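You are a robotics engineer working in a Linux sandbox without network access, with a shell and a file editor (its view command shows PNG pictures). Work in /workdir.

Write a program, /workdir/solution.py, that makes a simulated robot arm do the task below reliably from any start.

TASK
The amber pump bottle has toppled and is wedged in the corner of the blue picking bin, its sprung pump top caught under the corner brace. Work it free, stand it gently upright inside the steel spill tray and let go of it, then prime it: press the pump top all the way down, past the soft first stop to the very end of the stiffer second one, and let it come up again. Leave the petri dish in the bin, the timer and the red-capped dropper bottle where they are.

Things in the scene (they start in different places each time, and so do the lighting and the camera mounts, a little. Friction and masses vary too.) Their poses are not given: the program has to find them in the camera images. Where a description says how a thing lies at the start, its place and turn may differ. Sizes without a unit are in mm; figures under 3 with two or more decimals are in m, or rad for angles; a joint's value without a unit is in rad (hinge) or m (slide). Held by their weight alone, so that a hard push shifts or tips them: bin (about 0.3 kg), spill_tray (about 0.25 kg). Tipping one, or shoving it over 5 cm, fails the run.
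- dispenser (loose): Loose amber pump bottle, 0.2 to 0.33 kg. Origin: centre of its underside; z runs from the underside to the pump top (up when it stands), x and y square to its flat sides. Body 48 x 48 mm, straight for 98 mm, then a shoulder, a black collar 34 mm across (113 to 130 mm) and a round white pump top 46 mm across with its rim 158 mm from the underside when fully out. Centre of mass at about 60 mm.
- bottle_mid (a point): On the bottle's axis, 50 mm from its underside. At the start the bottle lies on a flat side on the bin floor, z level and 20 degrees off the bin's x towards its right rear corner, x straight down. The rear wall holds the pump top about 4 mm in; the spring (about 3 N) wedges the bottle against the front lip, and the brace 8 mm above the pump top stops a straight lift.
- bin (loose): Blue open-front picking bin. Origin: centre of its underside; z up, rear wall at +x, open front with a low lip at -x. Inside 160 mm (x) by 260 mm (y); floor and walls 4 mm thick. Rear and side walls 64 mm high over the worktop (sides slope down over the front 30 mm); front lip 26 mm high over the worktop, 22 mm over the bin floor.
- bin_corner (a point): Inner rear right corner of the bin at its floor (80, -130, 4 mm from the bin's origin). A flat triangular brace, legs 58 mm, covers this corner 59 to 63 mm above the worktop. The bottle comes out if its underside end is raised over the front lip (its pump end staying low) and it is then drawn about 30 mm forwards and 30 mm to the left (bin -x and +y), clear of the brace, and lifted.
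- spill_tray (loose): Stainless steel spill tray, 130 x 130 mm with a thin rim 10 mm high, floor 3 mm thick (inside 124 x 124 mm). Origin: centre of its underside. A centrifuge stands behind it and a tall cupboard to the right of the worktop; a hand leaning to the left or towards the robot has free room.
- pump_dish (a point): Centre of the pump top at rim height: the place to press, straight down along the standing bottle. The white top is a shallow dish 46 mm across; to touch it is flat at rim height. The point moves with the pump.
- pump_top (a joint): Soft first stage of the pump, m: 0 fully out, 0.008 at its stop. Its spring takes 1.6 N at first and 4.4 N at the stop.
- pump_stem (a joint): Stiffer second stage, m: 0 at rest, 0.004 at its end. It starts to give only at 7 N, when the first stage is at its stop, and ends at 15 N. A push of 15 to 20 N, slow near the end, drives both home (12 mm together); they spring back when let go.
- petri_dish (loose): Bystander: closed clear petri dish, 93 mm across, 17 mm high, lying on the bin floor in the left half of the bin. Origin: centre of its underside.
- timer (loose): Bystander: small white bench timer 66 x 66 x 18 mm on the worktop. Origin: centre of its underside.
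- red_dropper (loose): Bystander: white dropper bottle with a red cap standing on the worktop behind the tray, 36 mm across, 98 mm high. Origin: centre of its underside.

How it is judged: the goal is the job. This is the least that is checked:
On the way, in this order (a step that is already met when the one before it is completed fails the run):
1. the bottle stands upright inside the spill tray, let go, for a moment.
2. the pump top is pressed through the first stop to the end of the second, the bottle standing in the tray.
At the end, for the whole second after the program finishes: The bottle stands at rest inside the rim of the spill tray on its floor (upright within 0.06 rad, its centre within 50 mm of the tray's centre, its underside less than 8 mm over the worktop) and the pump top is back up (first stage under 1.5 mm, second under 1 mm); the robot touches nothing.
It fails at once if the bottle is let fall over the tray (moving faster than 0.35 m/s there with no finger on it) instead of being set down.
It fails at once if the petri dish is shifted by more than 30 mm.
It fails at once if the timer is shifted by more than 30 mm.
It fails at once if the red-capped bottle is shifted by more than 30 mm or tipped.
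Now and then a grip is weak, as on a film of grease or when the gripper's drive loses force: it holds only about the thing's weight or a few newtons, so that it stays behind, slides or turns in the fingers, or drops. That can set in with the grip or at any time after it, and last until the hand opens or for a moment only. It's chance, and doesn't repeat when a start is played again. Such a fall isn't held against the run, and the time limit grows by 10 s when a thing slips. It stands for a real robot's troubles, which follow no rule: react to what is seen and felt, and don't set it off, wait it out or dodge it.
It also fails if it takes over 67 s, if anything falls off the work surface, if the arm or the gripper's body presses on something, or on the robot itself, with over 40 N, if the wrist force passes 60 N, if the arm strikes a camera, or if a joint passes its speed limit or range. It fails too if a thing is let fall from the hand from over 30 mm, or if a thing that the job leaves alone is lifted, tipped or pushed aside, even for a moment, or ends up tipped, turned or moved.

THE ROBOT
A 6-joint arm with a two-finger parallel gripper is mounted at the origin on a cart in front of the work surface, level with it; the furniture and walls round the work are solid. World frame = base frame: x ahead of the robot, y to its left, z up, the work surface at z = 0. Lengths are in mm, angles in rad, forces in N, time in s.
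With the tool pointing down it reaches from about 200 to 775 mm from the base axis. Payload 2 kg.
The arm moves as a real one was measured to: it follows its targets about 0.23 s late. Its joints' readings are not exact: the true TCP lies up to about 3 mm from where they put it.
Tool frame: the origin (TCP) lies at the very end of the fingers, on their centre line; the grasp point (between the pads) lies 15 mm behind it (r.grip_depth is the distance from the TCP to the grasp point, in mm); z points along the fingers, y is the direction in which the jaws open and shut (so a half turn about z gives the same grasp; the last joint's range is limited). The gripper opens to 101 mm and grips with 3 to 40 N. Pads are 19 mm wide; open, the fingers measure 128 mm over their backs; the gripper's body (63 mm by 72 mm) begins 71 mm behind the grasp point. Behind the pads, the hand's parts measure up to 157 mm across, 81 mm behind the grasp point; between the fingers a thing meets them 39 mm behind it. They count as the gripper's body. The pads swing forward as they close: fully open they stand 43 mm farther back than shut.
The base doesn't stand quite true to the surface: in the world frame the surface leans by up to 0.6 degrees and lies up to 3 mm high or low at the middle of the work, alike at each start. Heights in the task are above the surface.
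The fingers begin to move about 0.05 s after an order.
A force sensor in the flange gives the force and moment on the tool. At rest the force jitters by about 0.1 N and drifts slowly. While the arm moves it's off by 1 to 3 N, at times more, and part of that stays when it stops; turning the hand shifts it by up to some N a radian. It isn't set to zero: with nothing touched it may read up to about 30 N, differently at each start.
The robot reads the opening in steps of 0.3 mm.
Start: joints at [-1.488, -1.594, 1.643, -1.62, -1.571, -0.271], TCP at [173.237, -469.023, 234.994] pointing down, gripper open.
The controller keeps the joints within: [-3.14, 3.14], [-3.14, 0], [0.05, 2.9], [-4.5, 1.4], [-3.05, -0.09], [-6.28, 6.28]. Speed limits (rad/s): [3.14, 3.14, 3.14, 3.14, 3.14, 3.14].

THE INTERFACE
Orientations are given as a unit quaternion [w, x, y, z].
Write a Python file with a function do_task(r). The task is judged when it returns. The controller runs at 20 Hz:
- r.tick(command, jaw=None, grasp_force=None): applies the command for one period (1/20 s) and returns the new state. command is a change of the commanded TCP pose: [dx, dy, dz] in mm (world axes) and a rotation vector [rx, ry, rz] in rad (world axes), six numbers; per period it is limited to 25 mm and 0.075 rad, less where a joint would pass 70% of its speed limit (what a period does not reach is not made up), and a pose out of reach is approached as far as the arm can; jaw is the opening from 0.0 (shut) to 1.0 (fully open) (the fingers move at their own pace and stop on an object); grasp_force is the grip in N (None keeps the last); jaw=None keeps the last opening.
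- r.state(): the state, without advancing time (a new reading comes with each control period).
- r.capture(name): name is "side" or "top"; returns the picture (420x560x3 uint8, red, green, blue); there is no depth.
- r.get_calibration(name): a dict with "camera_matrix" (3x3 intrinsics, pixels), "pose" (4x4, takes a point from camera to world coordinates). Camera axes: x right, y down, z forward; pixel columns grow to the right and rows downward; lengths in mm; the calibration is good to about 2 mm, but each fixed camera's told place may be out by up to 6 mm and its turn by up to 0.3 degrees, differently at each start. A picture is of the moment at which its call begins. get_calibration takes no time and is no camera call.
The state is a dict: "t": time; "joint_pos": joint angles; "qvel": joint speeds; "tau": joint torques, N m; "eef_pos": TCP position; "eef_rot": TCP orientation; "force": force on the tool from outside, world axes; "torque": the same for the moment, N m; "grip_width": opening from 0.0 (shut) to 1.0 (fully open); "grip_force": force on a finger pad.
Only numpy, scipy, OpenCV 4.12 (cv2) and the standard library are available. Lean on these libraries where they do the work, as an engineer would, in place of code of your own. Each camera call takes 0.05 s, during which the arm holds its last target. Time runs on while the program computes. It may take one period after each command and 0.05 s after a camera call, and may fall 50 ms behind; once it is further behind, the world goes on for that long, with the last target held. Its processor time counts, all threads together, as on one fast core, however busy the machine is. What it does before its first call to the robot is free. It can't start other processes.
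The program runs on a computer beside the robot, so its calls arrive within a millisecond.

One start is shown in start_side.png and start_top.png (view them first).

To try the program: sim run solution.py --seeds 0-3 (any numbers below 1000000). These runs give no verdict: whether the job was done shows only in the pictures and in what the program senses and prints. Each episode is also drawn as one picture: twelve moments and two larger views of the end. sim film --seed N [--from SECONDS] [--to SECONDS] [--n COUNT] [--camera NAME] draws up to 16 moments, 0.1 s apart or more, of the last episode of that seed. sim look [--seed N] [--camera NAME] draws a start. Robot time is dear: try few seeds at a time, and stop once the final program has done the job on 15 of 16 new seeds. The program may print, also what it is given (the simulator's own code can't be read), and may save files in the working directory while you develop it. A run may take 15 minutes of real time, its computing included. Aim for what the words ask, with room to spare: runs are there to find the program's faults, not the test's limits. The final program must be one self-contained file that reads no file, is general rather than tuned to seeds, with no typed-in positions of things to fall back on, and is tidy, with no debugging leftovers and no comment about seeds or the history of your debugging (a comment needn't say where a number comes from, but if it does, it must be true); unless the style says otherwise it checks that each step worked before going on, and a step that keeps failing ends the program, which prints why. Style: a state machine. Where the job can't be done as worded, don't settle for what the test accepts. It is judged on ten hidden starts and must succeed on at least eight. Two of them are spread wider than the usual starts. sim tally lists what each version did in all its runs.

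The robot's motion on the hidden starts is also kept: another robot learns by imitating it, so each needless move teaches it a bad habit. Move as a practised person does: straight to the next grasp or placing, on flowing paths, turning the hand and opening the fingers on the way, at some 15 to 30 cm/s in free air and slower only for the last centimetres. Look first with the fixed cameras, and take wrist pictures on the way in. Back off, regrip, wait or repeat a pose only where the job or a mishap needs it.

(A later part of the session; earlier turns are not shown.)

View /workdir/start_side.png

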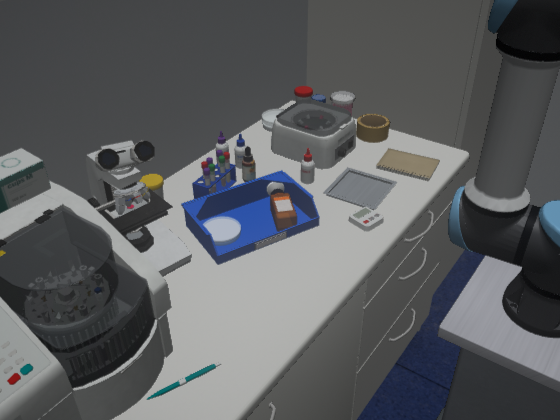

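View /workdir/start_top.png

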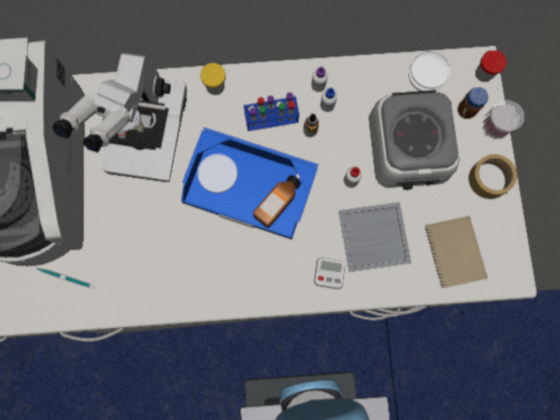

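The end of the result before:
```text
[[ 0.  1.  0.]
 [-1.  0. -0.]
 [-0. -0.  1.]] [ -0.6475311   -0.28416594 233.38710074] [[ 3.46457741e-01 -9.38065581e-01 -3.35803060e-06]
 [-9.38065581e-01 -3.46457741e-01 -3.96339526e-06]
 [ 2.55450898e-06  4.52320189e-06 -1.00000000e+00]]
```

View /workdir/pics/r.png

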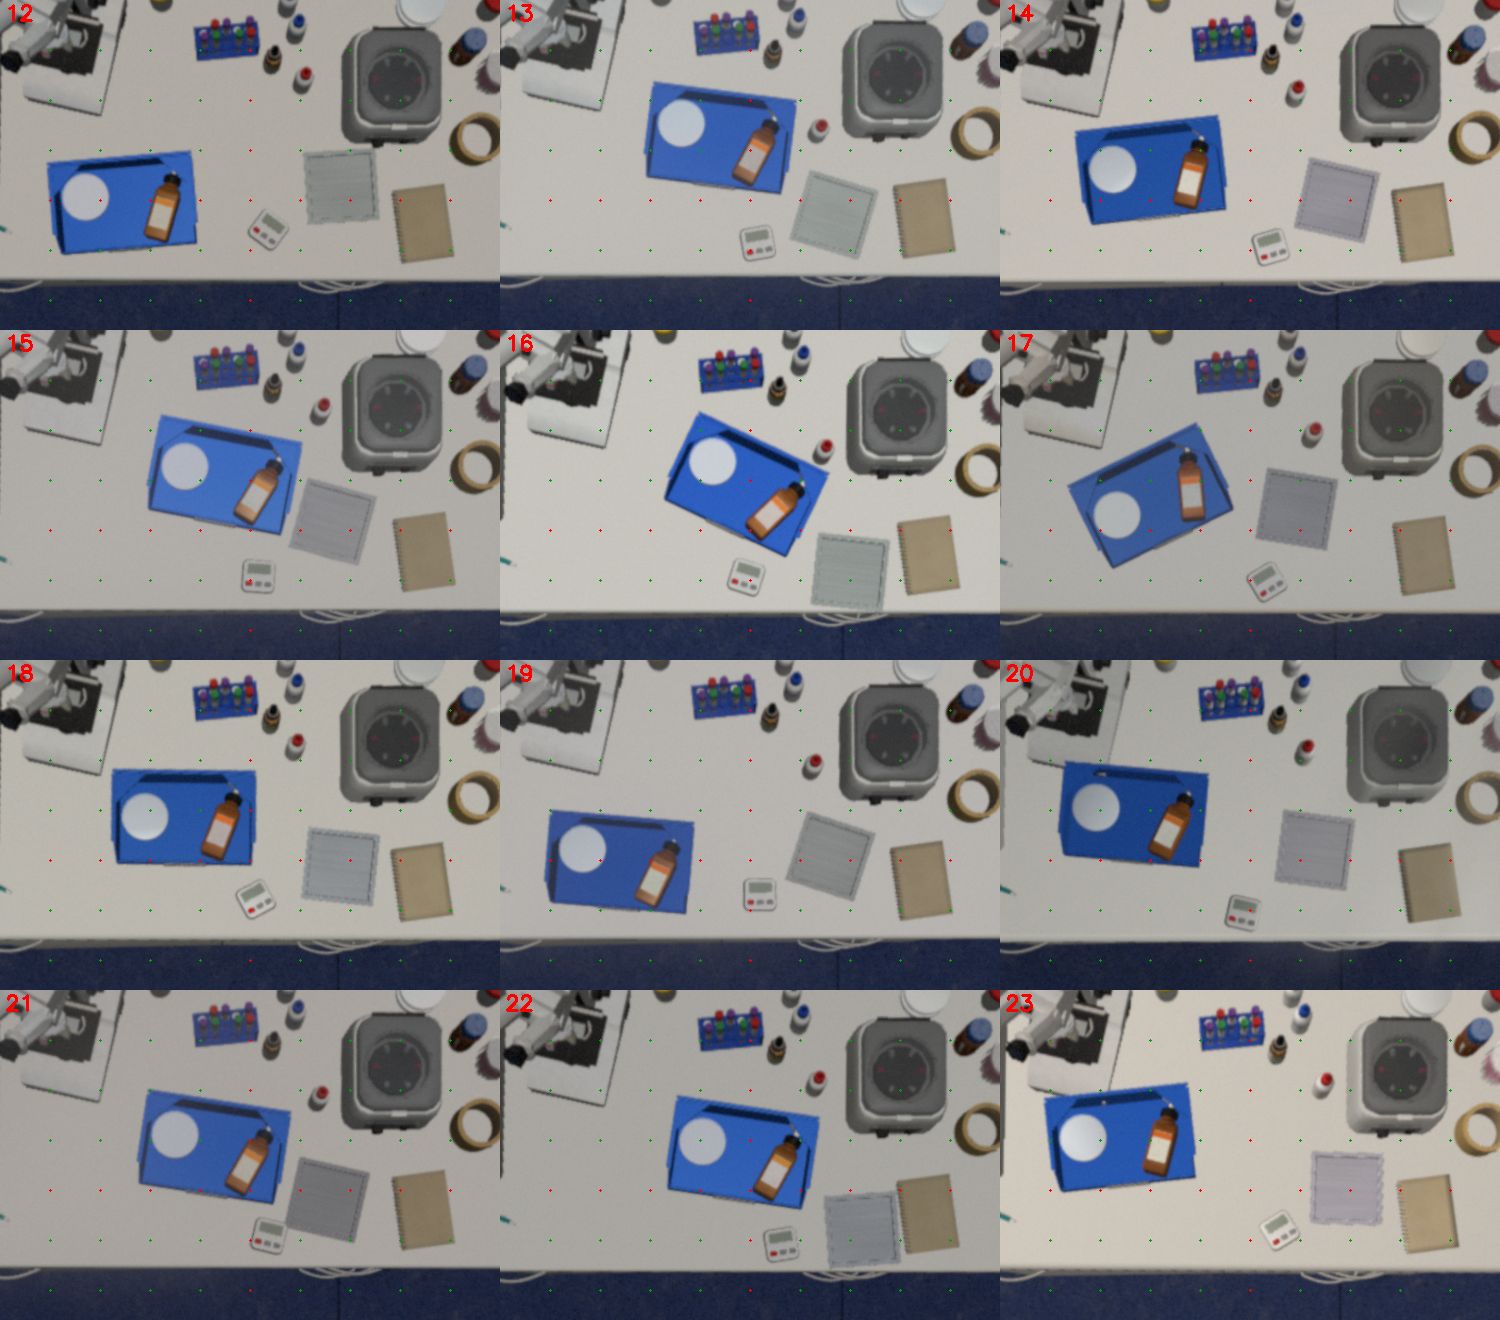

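```bash
cd /workdir; cat > v3.py <<'E'
import pickle,cv2,numpy as np
ims=[]
for i in (0,6,10,15,17,20):
  d=pickle.load(open(f'data/s{i}.pkl','rb'))
  row=[]
  for cam in ('top','side'):
    im=d[cam][60:320,120:500]
    h,s,v=cv2.split(cv2.cvtColor(im,cv2.COLOR_RGB2HSV))
    o=im.copy()//2
    o[(h>=4)&(h<=17)&(s>90)&(v>35)]=(255,160,0)
    o[(h>=102)&(h<=120)&(s>100)&(v>25)]=(0,120,255)
    o[((h<4)|(h>172))&(s>110)&(v>60)]=(255,0,0)
    row.append(o)
    if cam=='side':
       m=(h>=2)&(h<=25)&(s>70)
       n,l,st,c=cv2.connectedComponentsWithStats(m.astype('u1'))
       for k in range(1,n):
          if st[k,4]>150: print(i,c[k].round(),st[k,4],np.percentile(h[l==k],[10,50,90]),np.percentile(s[l==k],[10,50,90]),np.percentile(v[l==k],[10,50,90]))
  ims.append(np.hstack(row))
cv2.imwrite('pics/r.png',np.vstack([np.hstack(ims[k:k+2]) for k in (0,2,4)])[...,::-1])
E
python3 v3.py
```

View /workdir/pics/r.png

```text
0 [235.  80.] 775 [18. 21. 21.] [ 86. 119. 123.] [ 83.   92.  129.6]
0 [ 16. 137.] 266 [25. 25. 25.] [179. 207. 211.] [108.5 178.  182.5]
0 [189. 193.] 755 [12. 14. 16.] [132.  159.  215.6] [ 59.4  84.  124. ]
6 [246.  69.] 791 [18. 21. 22.] [ 85. 121. 126.] [ 65.  71. 120.]
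6 [ 25. 121.] 239 [24. 25. 25.] [192. 212. 215.] [112.2 170.  173. ]
6 [185. 171.] 978 [12. 14. 15.] [153. 180. 223.] [ 48.  63. 106.]
10 [240.  79.] 771 [18. 20. 20.] [ 79.  98. 107.] [ 90.  99. 131.]
10 [ 21. 126.] 243 [23. 24. 24.] [145.6 181.  184. ] [120.  176.  179.8]
10 [201. 163.] 674 [ 7.  9. 11.] [ 76.  90. 130.] [ 74.  80. 117.]
15 [243.  78.] 810 [17.9 20.  21. ] [ 91. 124. 128.] [ 76.  84. 141.]
15 [ 23. 140.] 289 [24. 24. 25.] [180.6 210.  215.2] [109.8 195.  198. ]
15 [183. 157.] 688 [ 9. 14. 15.] [ 94. 151. 219.] [ 52.  76. 138.]
17 [239.  65.] 825 [16. 19. 20.] [102. 133. 137.] [ 81.  89. 129.]
17 [276. 100.] 1016 [19. 20. 20.] [78. 79. 81.] [126. 145. 148.]
17 [ 18. 121.] 307 [23. 24. 24.] [162.6 213.  219. ] [101. 180. 184.]
17 [141. 167.] 1021 [10. 12. 14.] [148. 171. 223.] [ 54.  81. 107.]
20 [252.  73.] 801 [17. 20. 21.] [ 85. 117. 121.] [ 75.  81. 128.]
20 [ 33. 130.] 277 [25. 25. 25.] [172.6 205.  209. ] [109.2 177.  182. ]
20 [149. 191.] 848 [13. 14. 15.] [152. 170. 214.] [ 57.   70.5 122.6]
```

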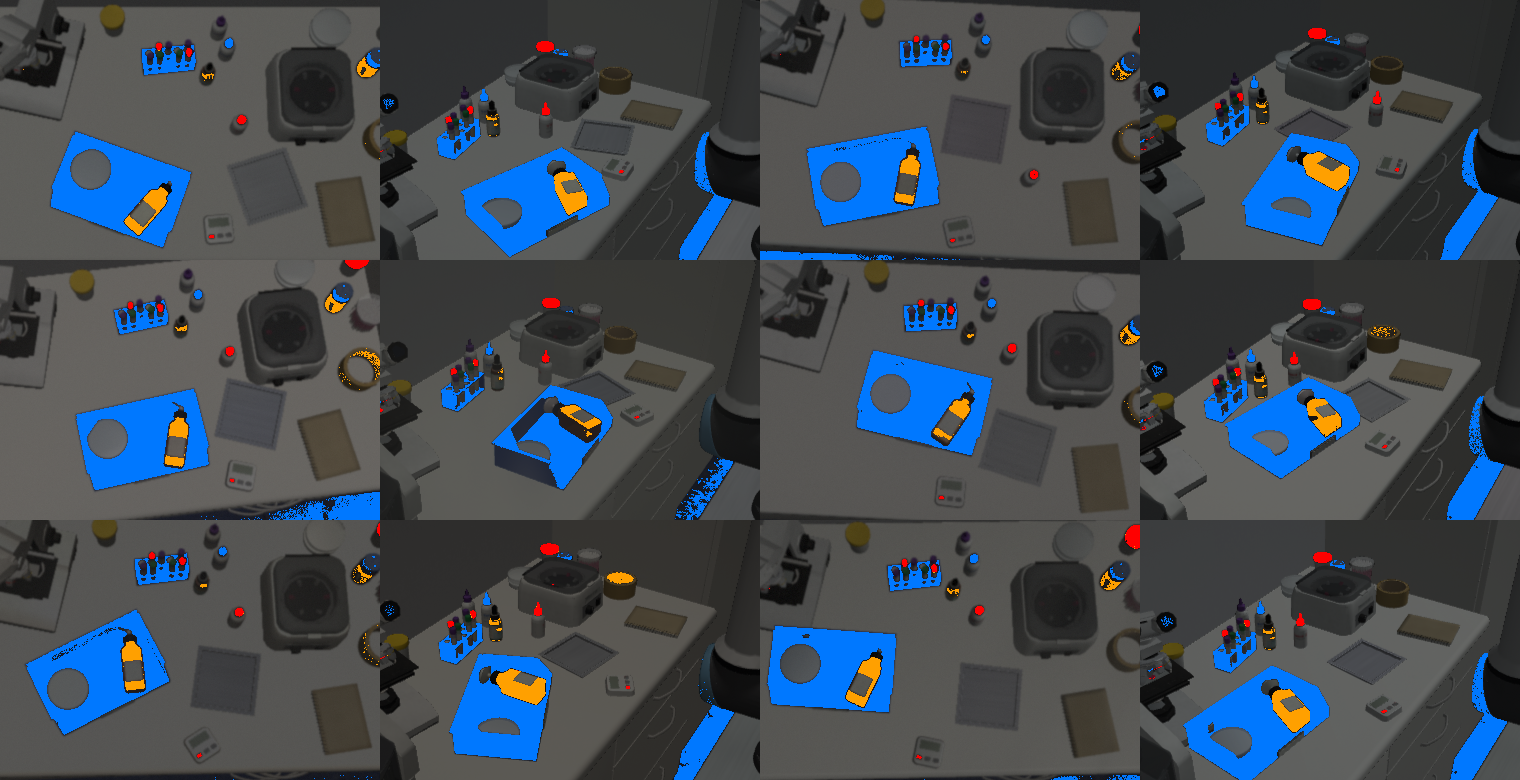

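```bash
cd /workdir; cat > vis.py <<'E'
import cv2, numpy as np
from scipy.optimize import least_squares
from scipy.spatial.transform import Rotation

def pose(position, rotation=np.eye(3)):
    m = np.eye(4); m[:3, :3], m[:3, 3] = rotation, position
    return m
def rot(vector): return cv2.Rodrigues(np.asarray(vector, float))[0]
def apply(m, p): return np.asarray(p, float) @ m[:3, :3].T + m[:3, 3]
class View:
    def __init__(s, image, cal):
        s.K=cal['camera_matrix']; s.pose=cal['pose'].copy()
        s.raw=image
        s.set(s.pose)
        g=np.mgrid[350:800:15,-300:400:15,0:1].reshape(3,-1).T
        u=s.project(g).round().astype(int)
        px=image[u[:,1].clip(0,419),u[:,0].clip(0,559)]
        white=np.median(px[px.min(1)>=np.median(px.min(1))],axis=0)
        s.image=cv2.transform(image,np.diag(190/white))
        s.hue=cv2.cvtColor(s.image,cv2.COLOR_RGB2HSV)[...,0]
        r,g,b=cv2.split(s.image)
        s.chroma=cv2.max(cv2.max(r,g),b)-cv2.min(cv2.min(r,g),b)
    def set(s,p): s.pose=p; s.P=s.K@np.linalg.inv(p)[:3]
    def project(s,p):
        h=np.asarray(p,float)@s.P[:,:3].T+s.P[:,3]
        return h[...,:2]/h[...,2:]
    def on_plane(s,px,z):
        px=np.asarray(px,float)
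        d=np.concatenate([px,np.ones_like(px[...,:1])],-1)@np.linalg.inv(s.P[:,:3]).T
        c=s.pose[:3,3]
        return c+d*((z-c[2])/d[...,2:])
    def mask(s,lo,hi,c): return (((s.hue.astype(int)-lo)%180<=(hi-lo)%180)&(s.chroma>c)).astype('u1')
def outline(mask):
    cs=np.vstack(cv2.findContours(mask,cv2.RETR_EXTERNAL,cv2.CHAIN_APPROX_NONE)[0])[:,0].astype(float)
    return cs[gap(cs,cs)>-1.0]
def gap(points,corners):
    h=cv2.convexHull(corners.astype('f4'),returnPoints=False)[:,0]
    a=corners[h]; e=np.roll(a,-1,0)-a
    n=e[:,::-1]*[1,-1]/(np.hypot(*e.T)[:,None]+1e-9)
    return (points@n.T-(n*a).sum(1)).max(1)
E
cat > t1.py <<'E'
from vis import *
import pickle
np.set_printoptions(precision=1,suppress=True,linewidth=200)
def binm(f,fr,xs): return np.array([[x,y*s,z] for s in(1,-1) for x,y,z in [(-84,134,0),(84,134,0),(-84,134,26),(xs,134+f,64),(84+fr,134+f,64),(84+fr,134+f,61),(xs,134+f,61)]])
def botm(c,z1,r1,z2,r2): 
    sq=[(a*u,b*v) for a in(1,-1) for b in (1,-1) for u,v in((24,24-c),(24-c,24))]
    an=np.arange(12)*np.pi/6
    return np.array([(x,y,z) for x,y in sq for z in (1,z1)]+[(r2*np.cos(a),r2*np.sin(a),z2) for a in an])
LY=np.array([[0,0,1],[0,1,0],[-1,0,0.]])
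for i in range(24):
    d=pickle.load(open(f'data/s{i}.pkl','rb'))
    vs=[View(d[n],d[n+'_cal']) for n in('top','side')]
    t=vs[0]
    m=t.mask(100,122,45)
    n,l,st,c=cv2.connectedComponentsWithStats(m)
    ok=[k for k in range(1,n) if t.on_plane(c[k],30)[0]>350]
    k=max(ok,key=lambda k:st[k,4]); o=outline((l==k).astype('u1'))
    w=t.on_plane(o,40)[:,:2]; (cx,cy),(a,b),an=cv2.minAreaRect(w.astype('f4'))
    yaw=np.radians(((an if a<b else an+90)+90)%180-90)
    s=vs[1];m=s.mask(100,122,20)
    T=lambda x:pose([x[0],x[1],0],rot([0,0,x[2]]))
    roi=np.zeros_like(m);cv2.fillConvexPoly(roi,cv2.convexHull(s.project(apply(T([cx,cy,yaw]),binm(6,6,-54))).astype('i4')),1);roi=cv2.dilate(roi,np.ones((13,13)))
    n,l,st,c=cv2.connectedComponentsWithStats(m*roi);o2=outline((l==1+st[1:,4].argmax()).astype('u1'))
    out=[]
    for v,oo in((t,o),(s,o2)):
        f=least_squares(lambda x:gap(oo,v.project(apply(T(x),binm(x[3],x[4],-54))))+.5,[cx,cy,yaw,5,5],loss='cauchy',f_scale=.6,x_scale=[1,1,.01,1,1])
        out.append(f.x*[1,1,57.3,1,1]); B=T(f.x)
        m=v.mask(2,18,16)
        roi=np.zeros_like(m);cv2.fillConvexPoly(roi,cv2.convexHull(v.project(apply(B,binm(6,6,-54))).astype('i4')),1)
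        n,l,st,c=cv2.connectedComponentsWithStats(cv2.morphologyEx(m*roi,cv2.MORPH_OPEN,np.ones((2,2)),anchor=(0,0)) if 0 else m*roi);ob=outline(np.isin(l,[k for k in range(1,n) if st[k,4]>30]).astype('u1'))
        g=least_squares(lambda x:gap(ob,v.project(apply(B@pose([x[0],x[1],28],rot([0,0,x[2]])@LY),botm(3,98,0,113,15))))+.5+x[3],[-72,-50,-.35,0],loss='cauchy',f_scale=.6,x_scale=[1,1,.01,1])
        out.append(g.x*[1,1,57.3,1]);out.append(np.array([np.std(f.fun),np.std(g.fun)]))
    print(i,out[0],out[3]-out[0]*[1,1,1,0,0],out[1],out[4],out[2],out[5])
E
python3 t1.py
```

```text
0 [503.2 155.9 -20.2   5.2   4.2] [-10.3   8.   -0.    1.7   1.3] [-73.1 -52.6 -20.7   1.1] [-69.5 -53.3 -20.6   1.3] [0.3 0.8] [0.3 0.9]
1 [559.   78.2  15.2   4.4   2.3] [  1.3 -12.1  -0.1   2.4   5.1] [-71.8 -53.3 -21.    0.9] [-69.8 -53.6 -20.3   0.7] [0.4 0.5] [0.3 0.5]
2 [599.2  93.8 -17.1   5.2   2.5] [-2.3  8.6 -0.3  2.5  3.7] [-73.5 -53.1 -20.9   1.2] [-68.6 -53.6 -21.    1. ] [0.4 0.7] [0.3 1. ]
3 [597.3  79.6 -18.1   4.7   2.2] [ 2.6 -2.4 -0.3  6.5  7.1] [-73.6 -53.  -20.7   1.1] [-66.9 -56.4 -20.8   1. ] [0.3 0.6] [2.8 0.9]
4 [520.7 188.3 -17.3   4.7   4. ] [ 4.5 -4.   0.2  3.6  2.5] [-73.2 -52.1 -20.8   1.3] [-67.1 -56.7 -20.6   1.8] [0.3 0.8] [0.3 0.9]
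5 [526.4 239.5   3.8   5.1   3. ] [-1.1 -1.3  0.2  2.7  4.8] [-73.3 -52.8 -20.9   1.4] [-69.1 -54.6 -21.2   1. ] [0.4 0.7] [0.3 1.4]
6 [503.3 144.8  14.3   5.    3.3] [ 2.3 -2.6 -0.5  6.2  6.3] [-71.7 -53.6 -20.9   1.3] [-69.3 -54.4 -21.    0.7] [0.3 0.6] [0.4 0.5]
7 [583.4 170.7 -21.1   5.3   3.8] [ 0.5  3.8 -0.3  3.9  3.9] [-73.5 -52.4 -20.5   1.4] [-67.  -55.5 -20.3   1.5] [0.3 0.8] [0.4 0.9]
8 [591.9 164.   15.4   4.8   1.3] [-1.2 -6.9 -0.   2.8  4.7] [-73.1 -53.7 -20.6   1.2] [-72.3 -53.1 -20.8   0.9] [0.3 0.5] [0.5 1.5]
9 [502.5  85.9  15.5   5.3   3.8] [-8.1  7.4  0.4 -0.3  3.4] [-72.6 -53.3 -19.8   0.9] [-73.5 -51.3 -19.    1.2] [0.3 0.6] [0.4 0.7]
10 [511.2  75.7   5.8   4.4   3.1] [-2.3  5.8  0.1  3.   4.4] [-72.3 -53.6 -20.4   1.2] [-70.1 -51.8 -21.1   1.1] [0.4 0.5] [0.4 0.7]
11 [533.3 181.2 -32.9   5.1   4.9] [19.9 -1.2 -0.1  6.5  5.6] [-72.9 -52.  -21.2   1.3] [-71.9 -53.5 -20.9   0.9] [0.4 0.8] [0.4 1.6]
12 [487.7 246.7   4.9   5.4   3.7] [ 3.1 -4.6  0.2  5.   5.6] [-73.4 -52.5 -20.8   1.4] [-69.3 -54.8 -21.2   0.8] [0.3 0.8] [0.3 0.6]
13 [615.4  61.9  -7.3   5.3   2.6] [-14.1  -5.5  -0.1   3.5   3.3] [-71.4 -54.3 -20.8   1.4] [-69.5 -54.1 -21.3   0.9] [0.3 0.6] [0.3 0.9]
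14 [552.2 191.8   6.5   5.    2.6] [ 4.  -7.7 -0.   2.8  5.3] [-73.4 -53.5 -20.5   1.2] [-69.4 -53.3 -21.3   0.8] [0.4 0.6] [0.3 0.6]
15 [601.1  54.4 -11.    5.2   2.4] [-7.4  3.8 -0.2  2.4  3.4] [-71.4 -54.  -20.5   1.6] [-68.8 -53.2 -21.7   1.2] [0.3 0.7] [0.3 0.9]
16 [581.5  13.2 -25.4   5.3   2.6] [10.9 -0.8  0.1  4.7  4.7] [-72.6 -53.9 -20.1   1.1] [-67.9 -54.6 -21.5   1.1] [0.3 0.6] [0.3 0.9]
17 [560.7 192.5  26.1   4.4   1.6] [  3.1 -12.5   0.2   5.1   6.4] [-71.7 -54.1 -20.9   1.2] [-69.6 -55.4 -20.3   0.7] [0.4 0.5] [0.3 0.5]
18 [578.5 130.5  -0.6   4.2   1.5] [-3.9 -0.6 -0.1  2.2  4.3] [-73.5 -53.4 -20.5   1.2] [-69.5 -53.7 -20.8   0.9] [0.4 0.6] [0.3 0.7]
19 [489.2 254.7  -4.9   4.5   2.7] [ 2.8 -6.5 -0.1  4.2  5.3] [-74.6 -51.5 -21.    1.6] [-68.7 -54.2 -21.5   0.9] [0.4 0.8] [0.3 0.8]
20 [583.2 228.3  -5.2   5.2   3.1] [ 8.1  0.6 -0.   5.8  5.9] [-73.4 -53.1 -20.7   1.1] [-68.8 -55.3 -21.1   0.9] [0.3 0.7] [0.4 0.8]
21 [578.1  74.4  -8.8   5.5   3.4] [-12.5  -3.5  -0.    1.1   1.5] [-71.7 -54.1 -20.8   1.2] [-70.  -52.5 -21.5   1. ] [0.3 0.5] [0.3 0.9]
22 [567.   19.1  -8.6   5.2   3.4] [-2.9  3.5 -0.2  1.9  3.7] [-72.6 -53.6 -20.7   1.1] [-66.1 -61.8 -20.    2.8] [0.4 0.6] [0.3 0.8]
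23 [597.  251.7   6.1   5.1   2.6] [-6.7  6.5  0.4  1.7  4.6] [-73.7 -53.4 -20.5   1.3] [-69.4 -53.1 -20.6   1. ] [0.4 0.7] [0.4 0.7]
```

```bash
cd /workdir; cat > e1.py <<'E'
import numpy as np, pickle, cv2
from scipy.spatial.transform import Rotation as R
def do_task(r):
    s=r.state(); p=s['eef_pos'].copy(); q=R.from_quat(s['eef_rot'],scalar_first=True)
    log=[];shots=[]
    def shot(): shots.append((r.state(),r.capture('top'),r.capture('side')))
    def go(P,Q,T,jaw=None,hold=10):
        nonlocal p,q
        n=int(T*20);u=np.linspace(0,1,n+1);u=3*u*u-2*u**3;dv=(Q*q.inv()).as_rotvec();dp=P-p
        for k in list(np.diff(u))+[0]*hold:
            p=p+dp*k; log.append((p.copy(),r.tick(np.r_[dp*k,dv*k],jaw=jaw)))
        q=Q
    def ori(psi,a): return R.from_euler('z',psi,degrees=True)*R.from_euler('y',a,degrees=True)*R.from_matrix(np.diag([1,-1,-1.]))
    shot()
    go(np.array([400,-150,200.]),ori(-50,15),2,0.75);shot()
    go(np.array([455,85,130.]),ori(-40,25),1.5);shot()
    go(np.array([455,85,80.]),ori(-40,25),.6);shot()
    go(np.array([400,250,120.]),ori(-115,0),1.6,1.);shot()
    for j in (.75,.475,0):
        go(p,q,.1,j,16);shot()
    go(p,ori(-25,0),1.8,.75);shot()
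    pickle.dump((log,shots,r.get_calibration('top'),r.get_calibration('side')),open('data/e1.pkl','wb'))
E
sim run e1.py --seeds 0-0
cat > v4.py <<'E'
from vis import *
import pickle
np.set_printoptions(precision=2,suppress=True,linewidth=200)
log,shots,ct,cs=pickle.load(open('data/e1.pkl','rb'))
rows=[]
for s,t,sd in shots[1:]:
    row=[]
    for im,c in((t,ct),(sd,cs)):
        v=View(im,c);Rm=Rotation.from_quat(s['eef_rot'],scalar_first=True).as_matrix()
        u=v.project(s['eef_pos']-Rm[:,2]*70)
        M=np.array([[3,0,195-3*u[0]],[0,3,195-3*u[1]]]);o=cv2.warpAffine(im,M,(390,390),flags=cv2.INTER_CUBIC)
        for k in(0,-50,-100):
            w=M@np.r_[v.project(s['eef_pos']+Rm[:,2]*k),1];cv2.circle(o,tuple(w.round().astype(int)),2,(255,0,0),-1)
        row.append(o)
    rows.append(np.hstack(row))
cv2.imwrite('pics/r.png',np.vstack([np.hstack(rows[k:k+2]) for k in (0,2,4,6)])[...,::-1])
for p,s in log[:95:2]+log[140:190:2]: print('%.2f'%s['t'],p,s['eef_pos']-p,s['force'],s['torque'],'%.1f'%(s['grip_width']*101))
E
python3 v4.py
```

View /workdir/pics/r.png

```text
seed 0: ran (14.9 s)
  peaks (forces smoothed over 0.04 s; joint_speed as a share of its limit): {'wrist_N': 0.57, 'joint_speed': 0.55}
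seed 0 drawn, picture: /workdir/pics/film_25_0.png
1 run
0.15 [ 173.65 -468.43  234.93] [-0.41 -0.59  0.07] [ 2.96  5.31 -8.75] [ 0.18 -0.02  0.04] 101.0
0.25 [ 176.87 -463.91  234.43] [-3.46 -4.86  0.53] [ 2.61  4.64 -8.75] [0.14 0.   0.05] 94.7
0.35 [ 182.98 -455.31  233.49] [ -8.31 -11.66   1.25] [ 2.35  5.15 -8.24] [0.09 0.03 0.03] 84.9
0.45 [ 191.64 -443.13  232.15] [-13.65 -19.21   2.05] [ 2.44  4.59 -8.48] [0.09 0.03 0.04] 76.0
0.55 [ 202.51 -427.84  230.48] [-18.75 -26.56   2.84] [ 1.98  4.86 -9.42] [0.1  0.03 0.06] 75.7
0.65 [ 215.25 -409.91  228.51] [-23.29 -33.23   3.59] [ 1.93  5.83 -8.  ] [0.1  0.02 0.03] 75.7
0.75 [ 229.52 -389.84  226.31] [-27.13 -39.01   4.23] [ 1.01  4.62 -7.77] [0.08 0.01 0.05] 75.7
0.85 [ 244.99 -368.08  223.92] [-30.23 -43.81   4.75] [ 2.32  4.1  -8.07] [ 0.05 -0.02  0.03] 75.7
0.95 [ 261.3  -345.13  221.4 ] [-32.6  -47.59   5.15] [ 1.05  4.18 -8.59] [ 0.03 -0.02  0.04] 75.7
1.05 [ 278.12 -321.46  218.81] [-34.25 -50.33   5.43] [ 1.32  5.22 -8.25] [ 0.02 -0.05  0.05] 75.7
1.15 [ 295.11 -297.56  216.19] [-35.18 -52.01   5.59] [ 1.74  5.17 -8.1 ] [-0.04 -0.06  0.02] 75.7
1.25 [ 311.94 -273.89  213.59] [-35.41 -52.66   5.66] [ 0.55  5.09 -7.46] [-0.05 -0.09  0.02] 75.7
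1.35 [ 328.25 -250.94  211.07] [-34.99 -52.2    5.57] [ 0.28  5.7  -8.8 ] [-0.07 -0.11  0.03] 75.7
1.45 [ 343.71 -229.19  208.69] [-33.88 -50.68   5.34] [ 0.34  4.4  -7.62] [-0.09 -0.13  0.02] 75.7
1.55 [ 357.99 -209.11  206.48] [-32.09 -48.07   5.11] [ 0.14  6.11 -7.28] [-0.1  -0.15  0.03] 75.7
1.65 [ 370.73 -191.18  204.52] [-29.61 -44.36   4.73] [ 0.71  6.67 -6.86] [-0.1  -0.2   0.02] 75.7
1.75 [ 381.6  -175.89  202.84] [-26.41 -39.55   4.23] [ 0.04  6.45 -7.86] [-0.12 -0.2   0.  ] 75.7
1.85 [ 390.26 -163.71  201.5 ] [-22.5  -33.66   3.62] [ 0.41  5.54 -7.22] [-0.16 -0.23 -0.01] 75.7
1.95 [ 396.36 -155.11  200.56] [-17.84 -26.65   2.87] [ 0.72  6.08 -7.12] [-0.14 -0.26  0.01] 75.7
2.05 [ 399.58 -150.59  200.06] [-12.42 -18.58   2.01] [ 0.37  5.46 -6.76] [-0.16 -0.28  0.02] 75.7
2.15 [ 400. -150.  200.] [ -6.67 -10.05   1.07] [-1.01  6.36 -7.23] [-0.15 -0.27  0.  ] 75.7
2.25 [ 400. -150.  200.] [-3.08 -4.67  0.51] [-1.29  5.68 -6.25] [-0.18 -0.25  0.01] 75.7
2.35 [ 400. -150.  200.] [-1.35 -2.05  0.21] [-0.91  5.08 -6.66] [-0.23 -0.26  0.01] 75.7
2.45 [ 400. -150.  200.] [-0.57 -0.88  0.09] [-1.35  5.64 -6.81] [-0.22 -0.24  0.03] 75.7
2.55 [ 400. -150.  200.] [-0.24 -0.36  0.03] [-1.08  4.99 -6.97] [-0.25 -0.24  0.01] 75.7
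2.75 [ 400.18 -149.23  199.77] [-0.22 -0.83  0.23] [-1.3   5.12 -6.74] [-0.24 -0.23  0.03] 75.7
2.85 [ 401.54 -143.42  198.04] [-1.47 -6.29  1.87] [-1.25  4.48 -6.58] [-0.27 -0.23  0.03] 75.7
2.95 [ 404.07 -132.59  194.81] [ -3.44 -14.81   4.4 ] [-0.71  4.99 -5.86] [-0.29 -0.23  0.05] 75.7
3.05 [ 407.59 -117.59  190.35] [ -5.51 -23.95   7.12] [-0.47  4.36 -6.09] [-0.31 -0.26  0.04] 75.7
3.15 [411.88 -99.24 184.88] [ -7.35 -32.37   9.62] [-1.13  4.5  -6.81] [-0.32 -0.23  0.06] 75.7
3.25 [416.76 -78.39 178.67] [ -8.82 -39.43  11.7 ] [-1.18  4.4  -5.37] [-0.3  -0.27  0.04] 75.7
3.35 [422.03 -55.86 171.96] [ -9.87 -44.89  13.27] [-1.88  3.57 -5.45] [-0.34 -0.27  0.05] 75.7
3.45 [427.5 -32.5 165. ] [-10.51 -48.57  14.37] [-2.12  4.95 -4.68] [-0.31 -0.3   0.04] 75.7
3.55 [432.97  -9.14 158.04] [-10.77 -50.46  14.92] [-1.56  4.16 -6.53] [-0.33 -0.31  0.03] 75.7
3.65 [438.24  13.39 151.33] [-10.66 -50.51  14.94] [-2.54  5.2  -6.05] [-0.31 -0.36  0.02] 75.7
3.75 [443.12  34.24 145.12] [-10.2  -48.7   14.41] [-2.05  5.04 -6.31] [-0.33 -0.37  0.03] 75.7
3.85 [447.41  52.59 139.65] [ -9.38 -45.02  13.33] [-1.79  4.47 -4.83] [-0.34 -0.43  0.03] 75.7
3.95 [450.93  67.59 135.19] [ -8.21 -39.46  11.69] [-2.32  5.21 -5.56] [-0.34 -0.44  0.01] 75.7
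4.05 [453.46  78.42 131.96] [ -6.66 -32.03   9.5 ] [-2.19  5.06 -5.34] [-0.33 -0.48  0.  ] 75.7
4.15 [454.82  84.23 130.23] [ -4.72 -22.73   6.73] [-2.41  5.2  -5.11] [-0.3  -0.49  0.  ] 75.7
4.25 [455.  85. 130.] [ -2.54 -12.36   3.64] [-1.74  4.44 -4.44] [-0.32 -0.56 -0.01] 75.7
4.35 [455.  85. 130.] [-1.18 -5.75  1.7 ] [-2.83  4.16 -5.86] [-0.38 -0.51  0.01] 75.7
4.45 [455.  85. 130.] [-0.53 -2.52  0.72] [-2.37  4.83 -5.32] [-0.39 -0.5   0.01] 75.7
4.55 [455.  85. 130.] [-0.23 -1.07  0.3 ] [-2.35  4.72 -4.43] [-0.39 -0.5   0.01] 75.7
4.65 [455.  85. 130.] [-0.1  -0.45  0.12] [-2.61  4.56 -4.68] [-0.39 -0.49  0.03] 75.7
4.85 [455.    85.   129.02] [-0.02 -0.08  1.  ] [-2.78  4.05 -4.77] [-0.39 -0.5   0.03] 75.7
4.95 [455.    85.   122.19] [ 0.04 -0.04  7.43] [-2.68  4.68 -4.66] [-0.39 -0.48  0.03] 75.7
5.05 [455.    85.   111.19] [ 0.07 -0.02 15.68] [-2.83  4.36 -4.12] [-0.38 -0.47  0.02] 75.7
7.45 [401.36 245.92 119.01] [  6.77 -20.01  -5.13] [ 8.51  2.89 -8.92] [ 0.03 -0.25  0.03] 101.0
7.55 [400.16 249.53 119.89] [  4.76 -14.11  -3.62] [ 9.41  2.57 -8.78] [ 0.11 -0.25  0.05] 101.0
7.65 [400. 250. 120.] [ 2.58 -7.62 -1.98] [ 9.17  1.13 -8.86] [ 0.12 -0.27  0.05] 101.0
7.75 [400. 250. 120.] [ 1.18 -3.48 -0.92] [ 9.46  1.39 -9.11] [ 0.13 -0.27  0.07] 101.0
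7.85 [400. 250. 120.] [ 0.5  -1.5  -0.41] [10.17  0.75 -8.79] [ 0.1  -0.29  0.05] 101.0
7.95 [400. 250. 120.] [ 0.21 -0.63 -0.18] [10.12  0.8  -9.  ] [ 0.09 -0.29  0.07] 101.0
8.05 [400. 250. 120.] [ 0.09 -0.27 -0.08] [10.32  1.   -9.15] [ 0.08 -0.29  0.07] 101.0
8.25 [400. 250. 120.] [ 0.01 -0.05 -0.02] [10.18  0.4  -8.5 ] [ 0.09 -0.29  0.07] 101.0
8.35 [400. 250. 120.] [ 0.01 -0.02 -0.01] [ 9.98  0.42 -8.34] [ 0.06 -0.29  0.07] 94.7
8.45 [400. 250. 120.] [ 0.   -0.01 -0.01] [10.25  0.8  -8.39] [ 0.08 -0.29  0.08] 84.9
8.55 [400. 250. 120.] [-0.01 -0.01 -0.01] [ 9.86  0.59 -8.91] [ 0.09 -0.28  0.07] 76.0
8.65 [400. 250. 120.] [ 0. -0. -0.] [10.23  0.3  -8.91] [ 0.07 -0.29  0.07] 75.7
8.75 [400. 250. 120.] [ 0.  0. -0.] [ 9.96  0.46 -8.96] [ 0.08 -0.29  0.07] 75.7
8.85 [400. 250. 120.] [ 0. -0. -0.] [10.26  0.52 -8.85] [ 0.09 -0.29  0.07] 75.7
8.95 [400. 250. 120.] [-0.    0.   -0.01] [ 9.88  0.7  -8.62] [ 0.09 -0.28  0.07] 75.7
9.05 [400. 250. 120.] [ 0.  0. -0.] [10.12  0.3  -8.91] [ 0.07 -0.29  0.07] 75.7
9.25 [400. 250. 120.] [ 0. -0. -0.] [10.    0.56 -8.61] [ 0.08 -0.28  0.06] 75.7
9.35 [400. 250. 120.] [-0.  0. -0.] [10.36  0.44 -9.06] [ 0.08 -0.29  0.08] 64.3
9.45 [400. 250. 120.] [ 0. -0. -0.] [10.23  0.57 -9.09] [ 0.09 -0.29  0.06] 51.6
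9.55 [400. 250. 120.] [-0. -0. -0.] [10.14  0.57 -8.56] [ 0.08 -0.29  0.06] 48.1
9.65 [400. 250. 120.] [ 0. -0. -0.] [10.01  0.26 -8.5 ] [ 0.09 -0.28  0.07] 48.1
9.75 [400. 250. 120.] [ 0. -0. -0.] [ 9.85  0.25 -8.68] [ 0.08 -0.29  0.06] 48.1
9.85 [400. 250. 120.] [ 0. -0. -0.] [10.37  0.58 -8.44] [ 0.1  -0.3   0.08] 48.1
9.95 [400. 250. 120.] [ 0. -0. -0.] [10.21  0.54 -8.43] [ 0.08 -0.28  0.07] 48.1
10.05 [400. 250. 120.] [0.01 0.   0.01] [10.05  0.29 -8.84] [ 0.09 -0.28  0.06] 48.1
```

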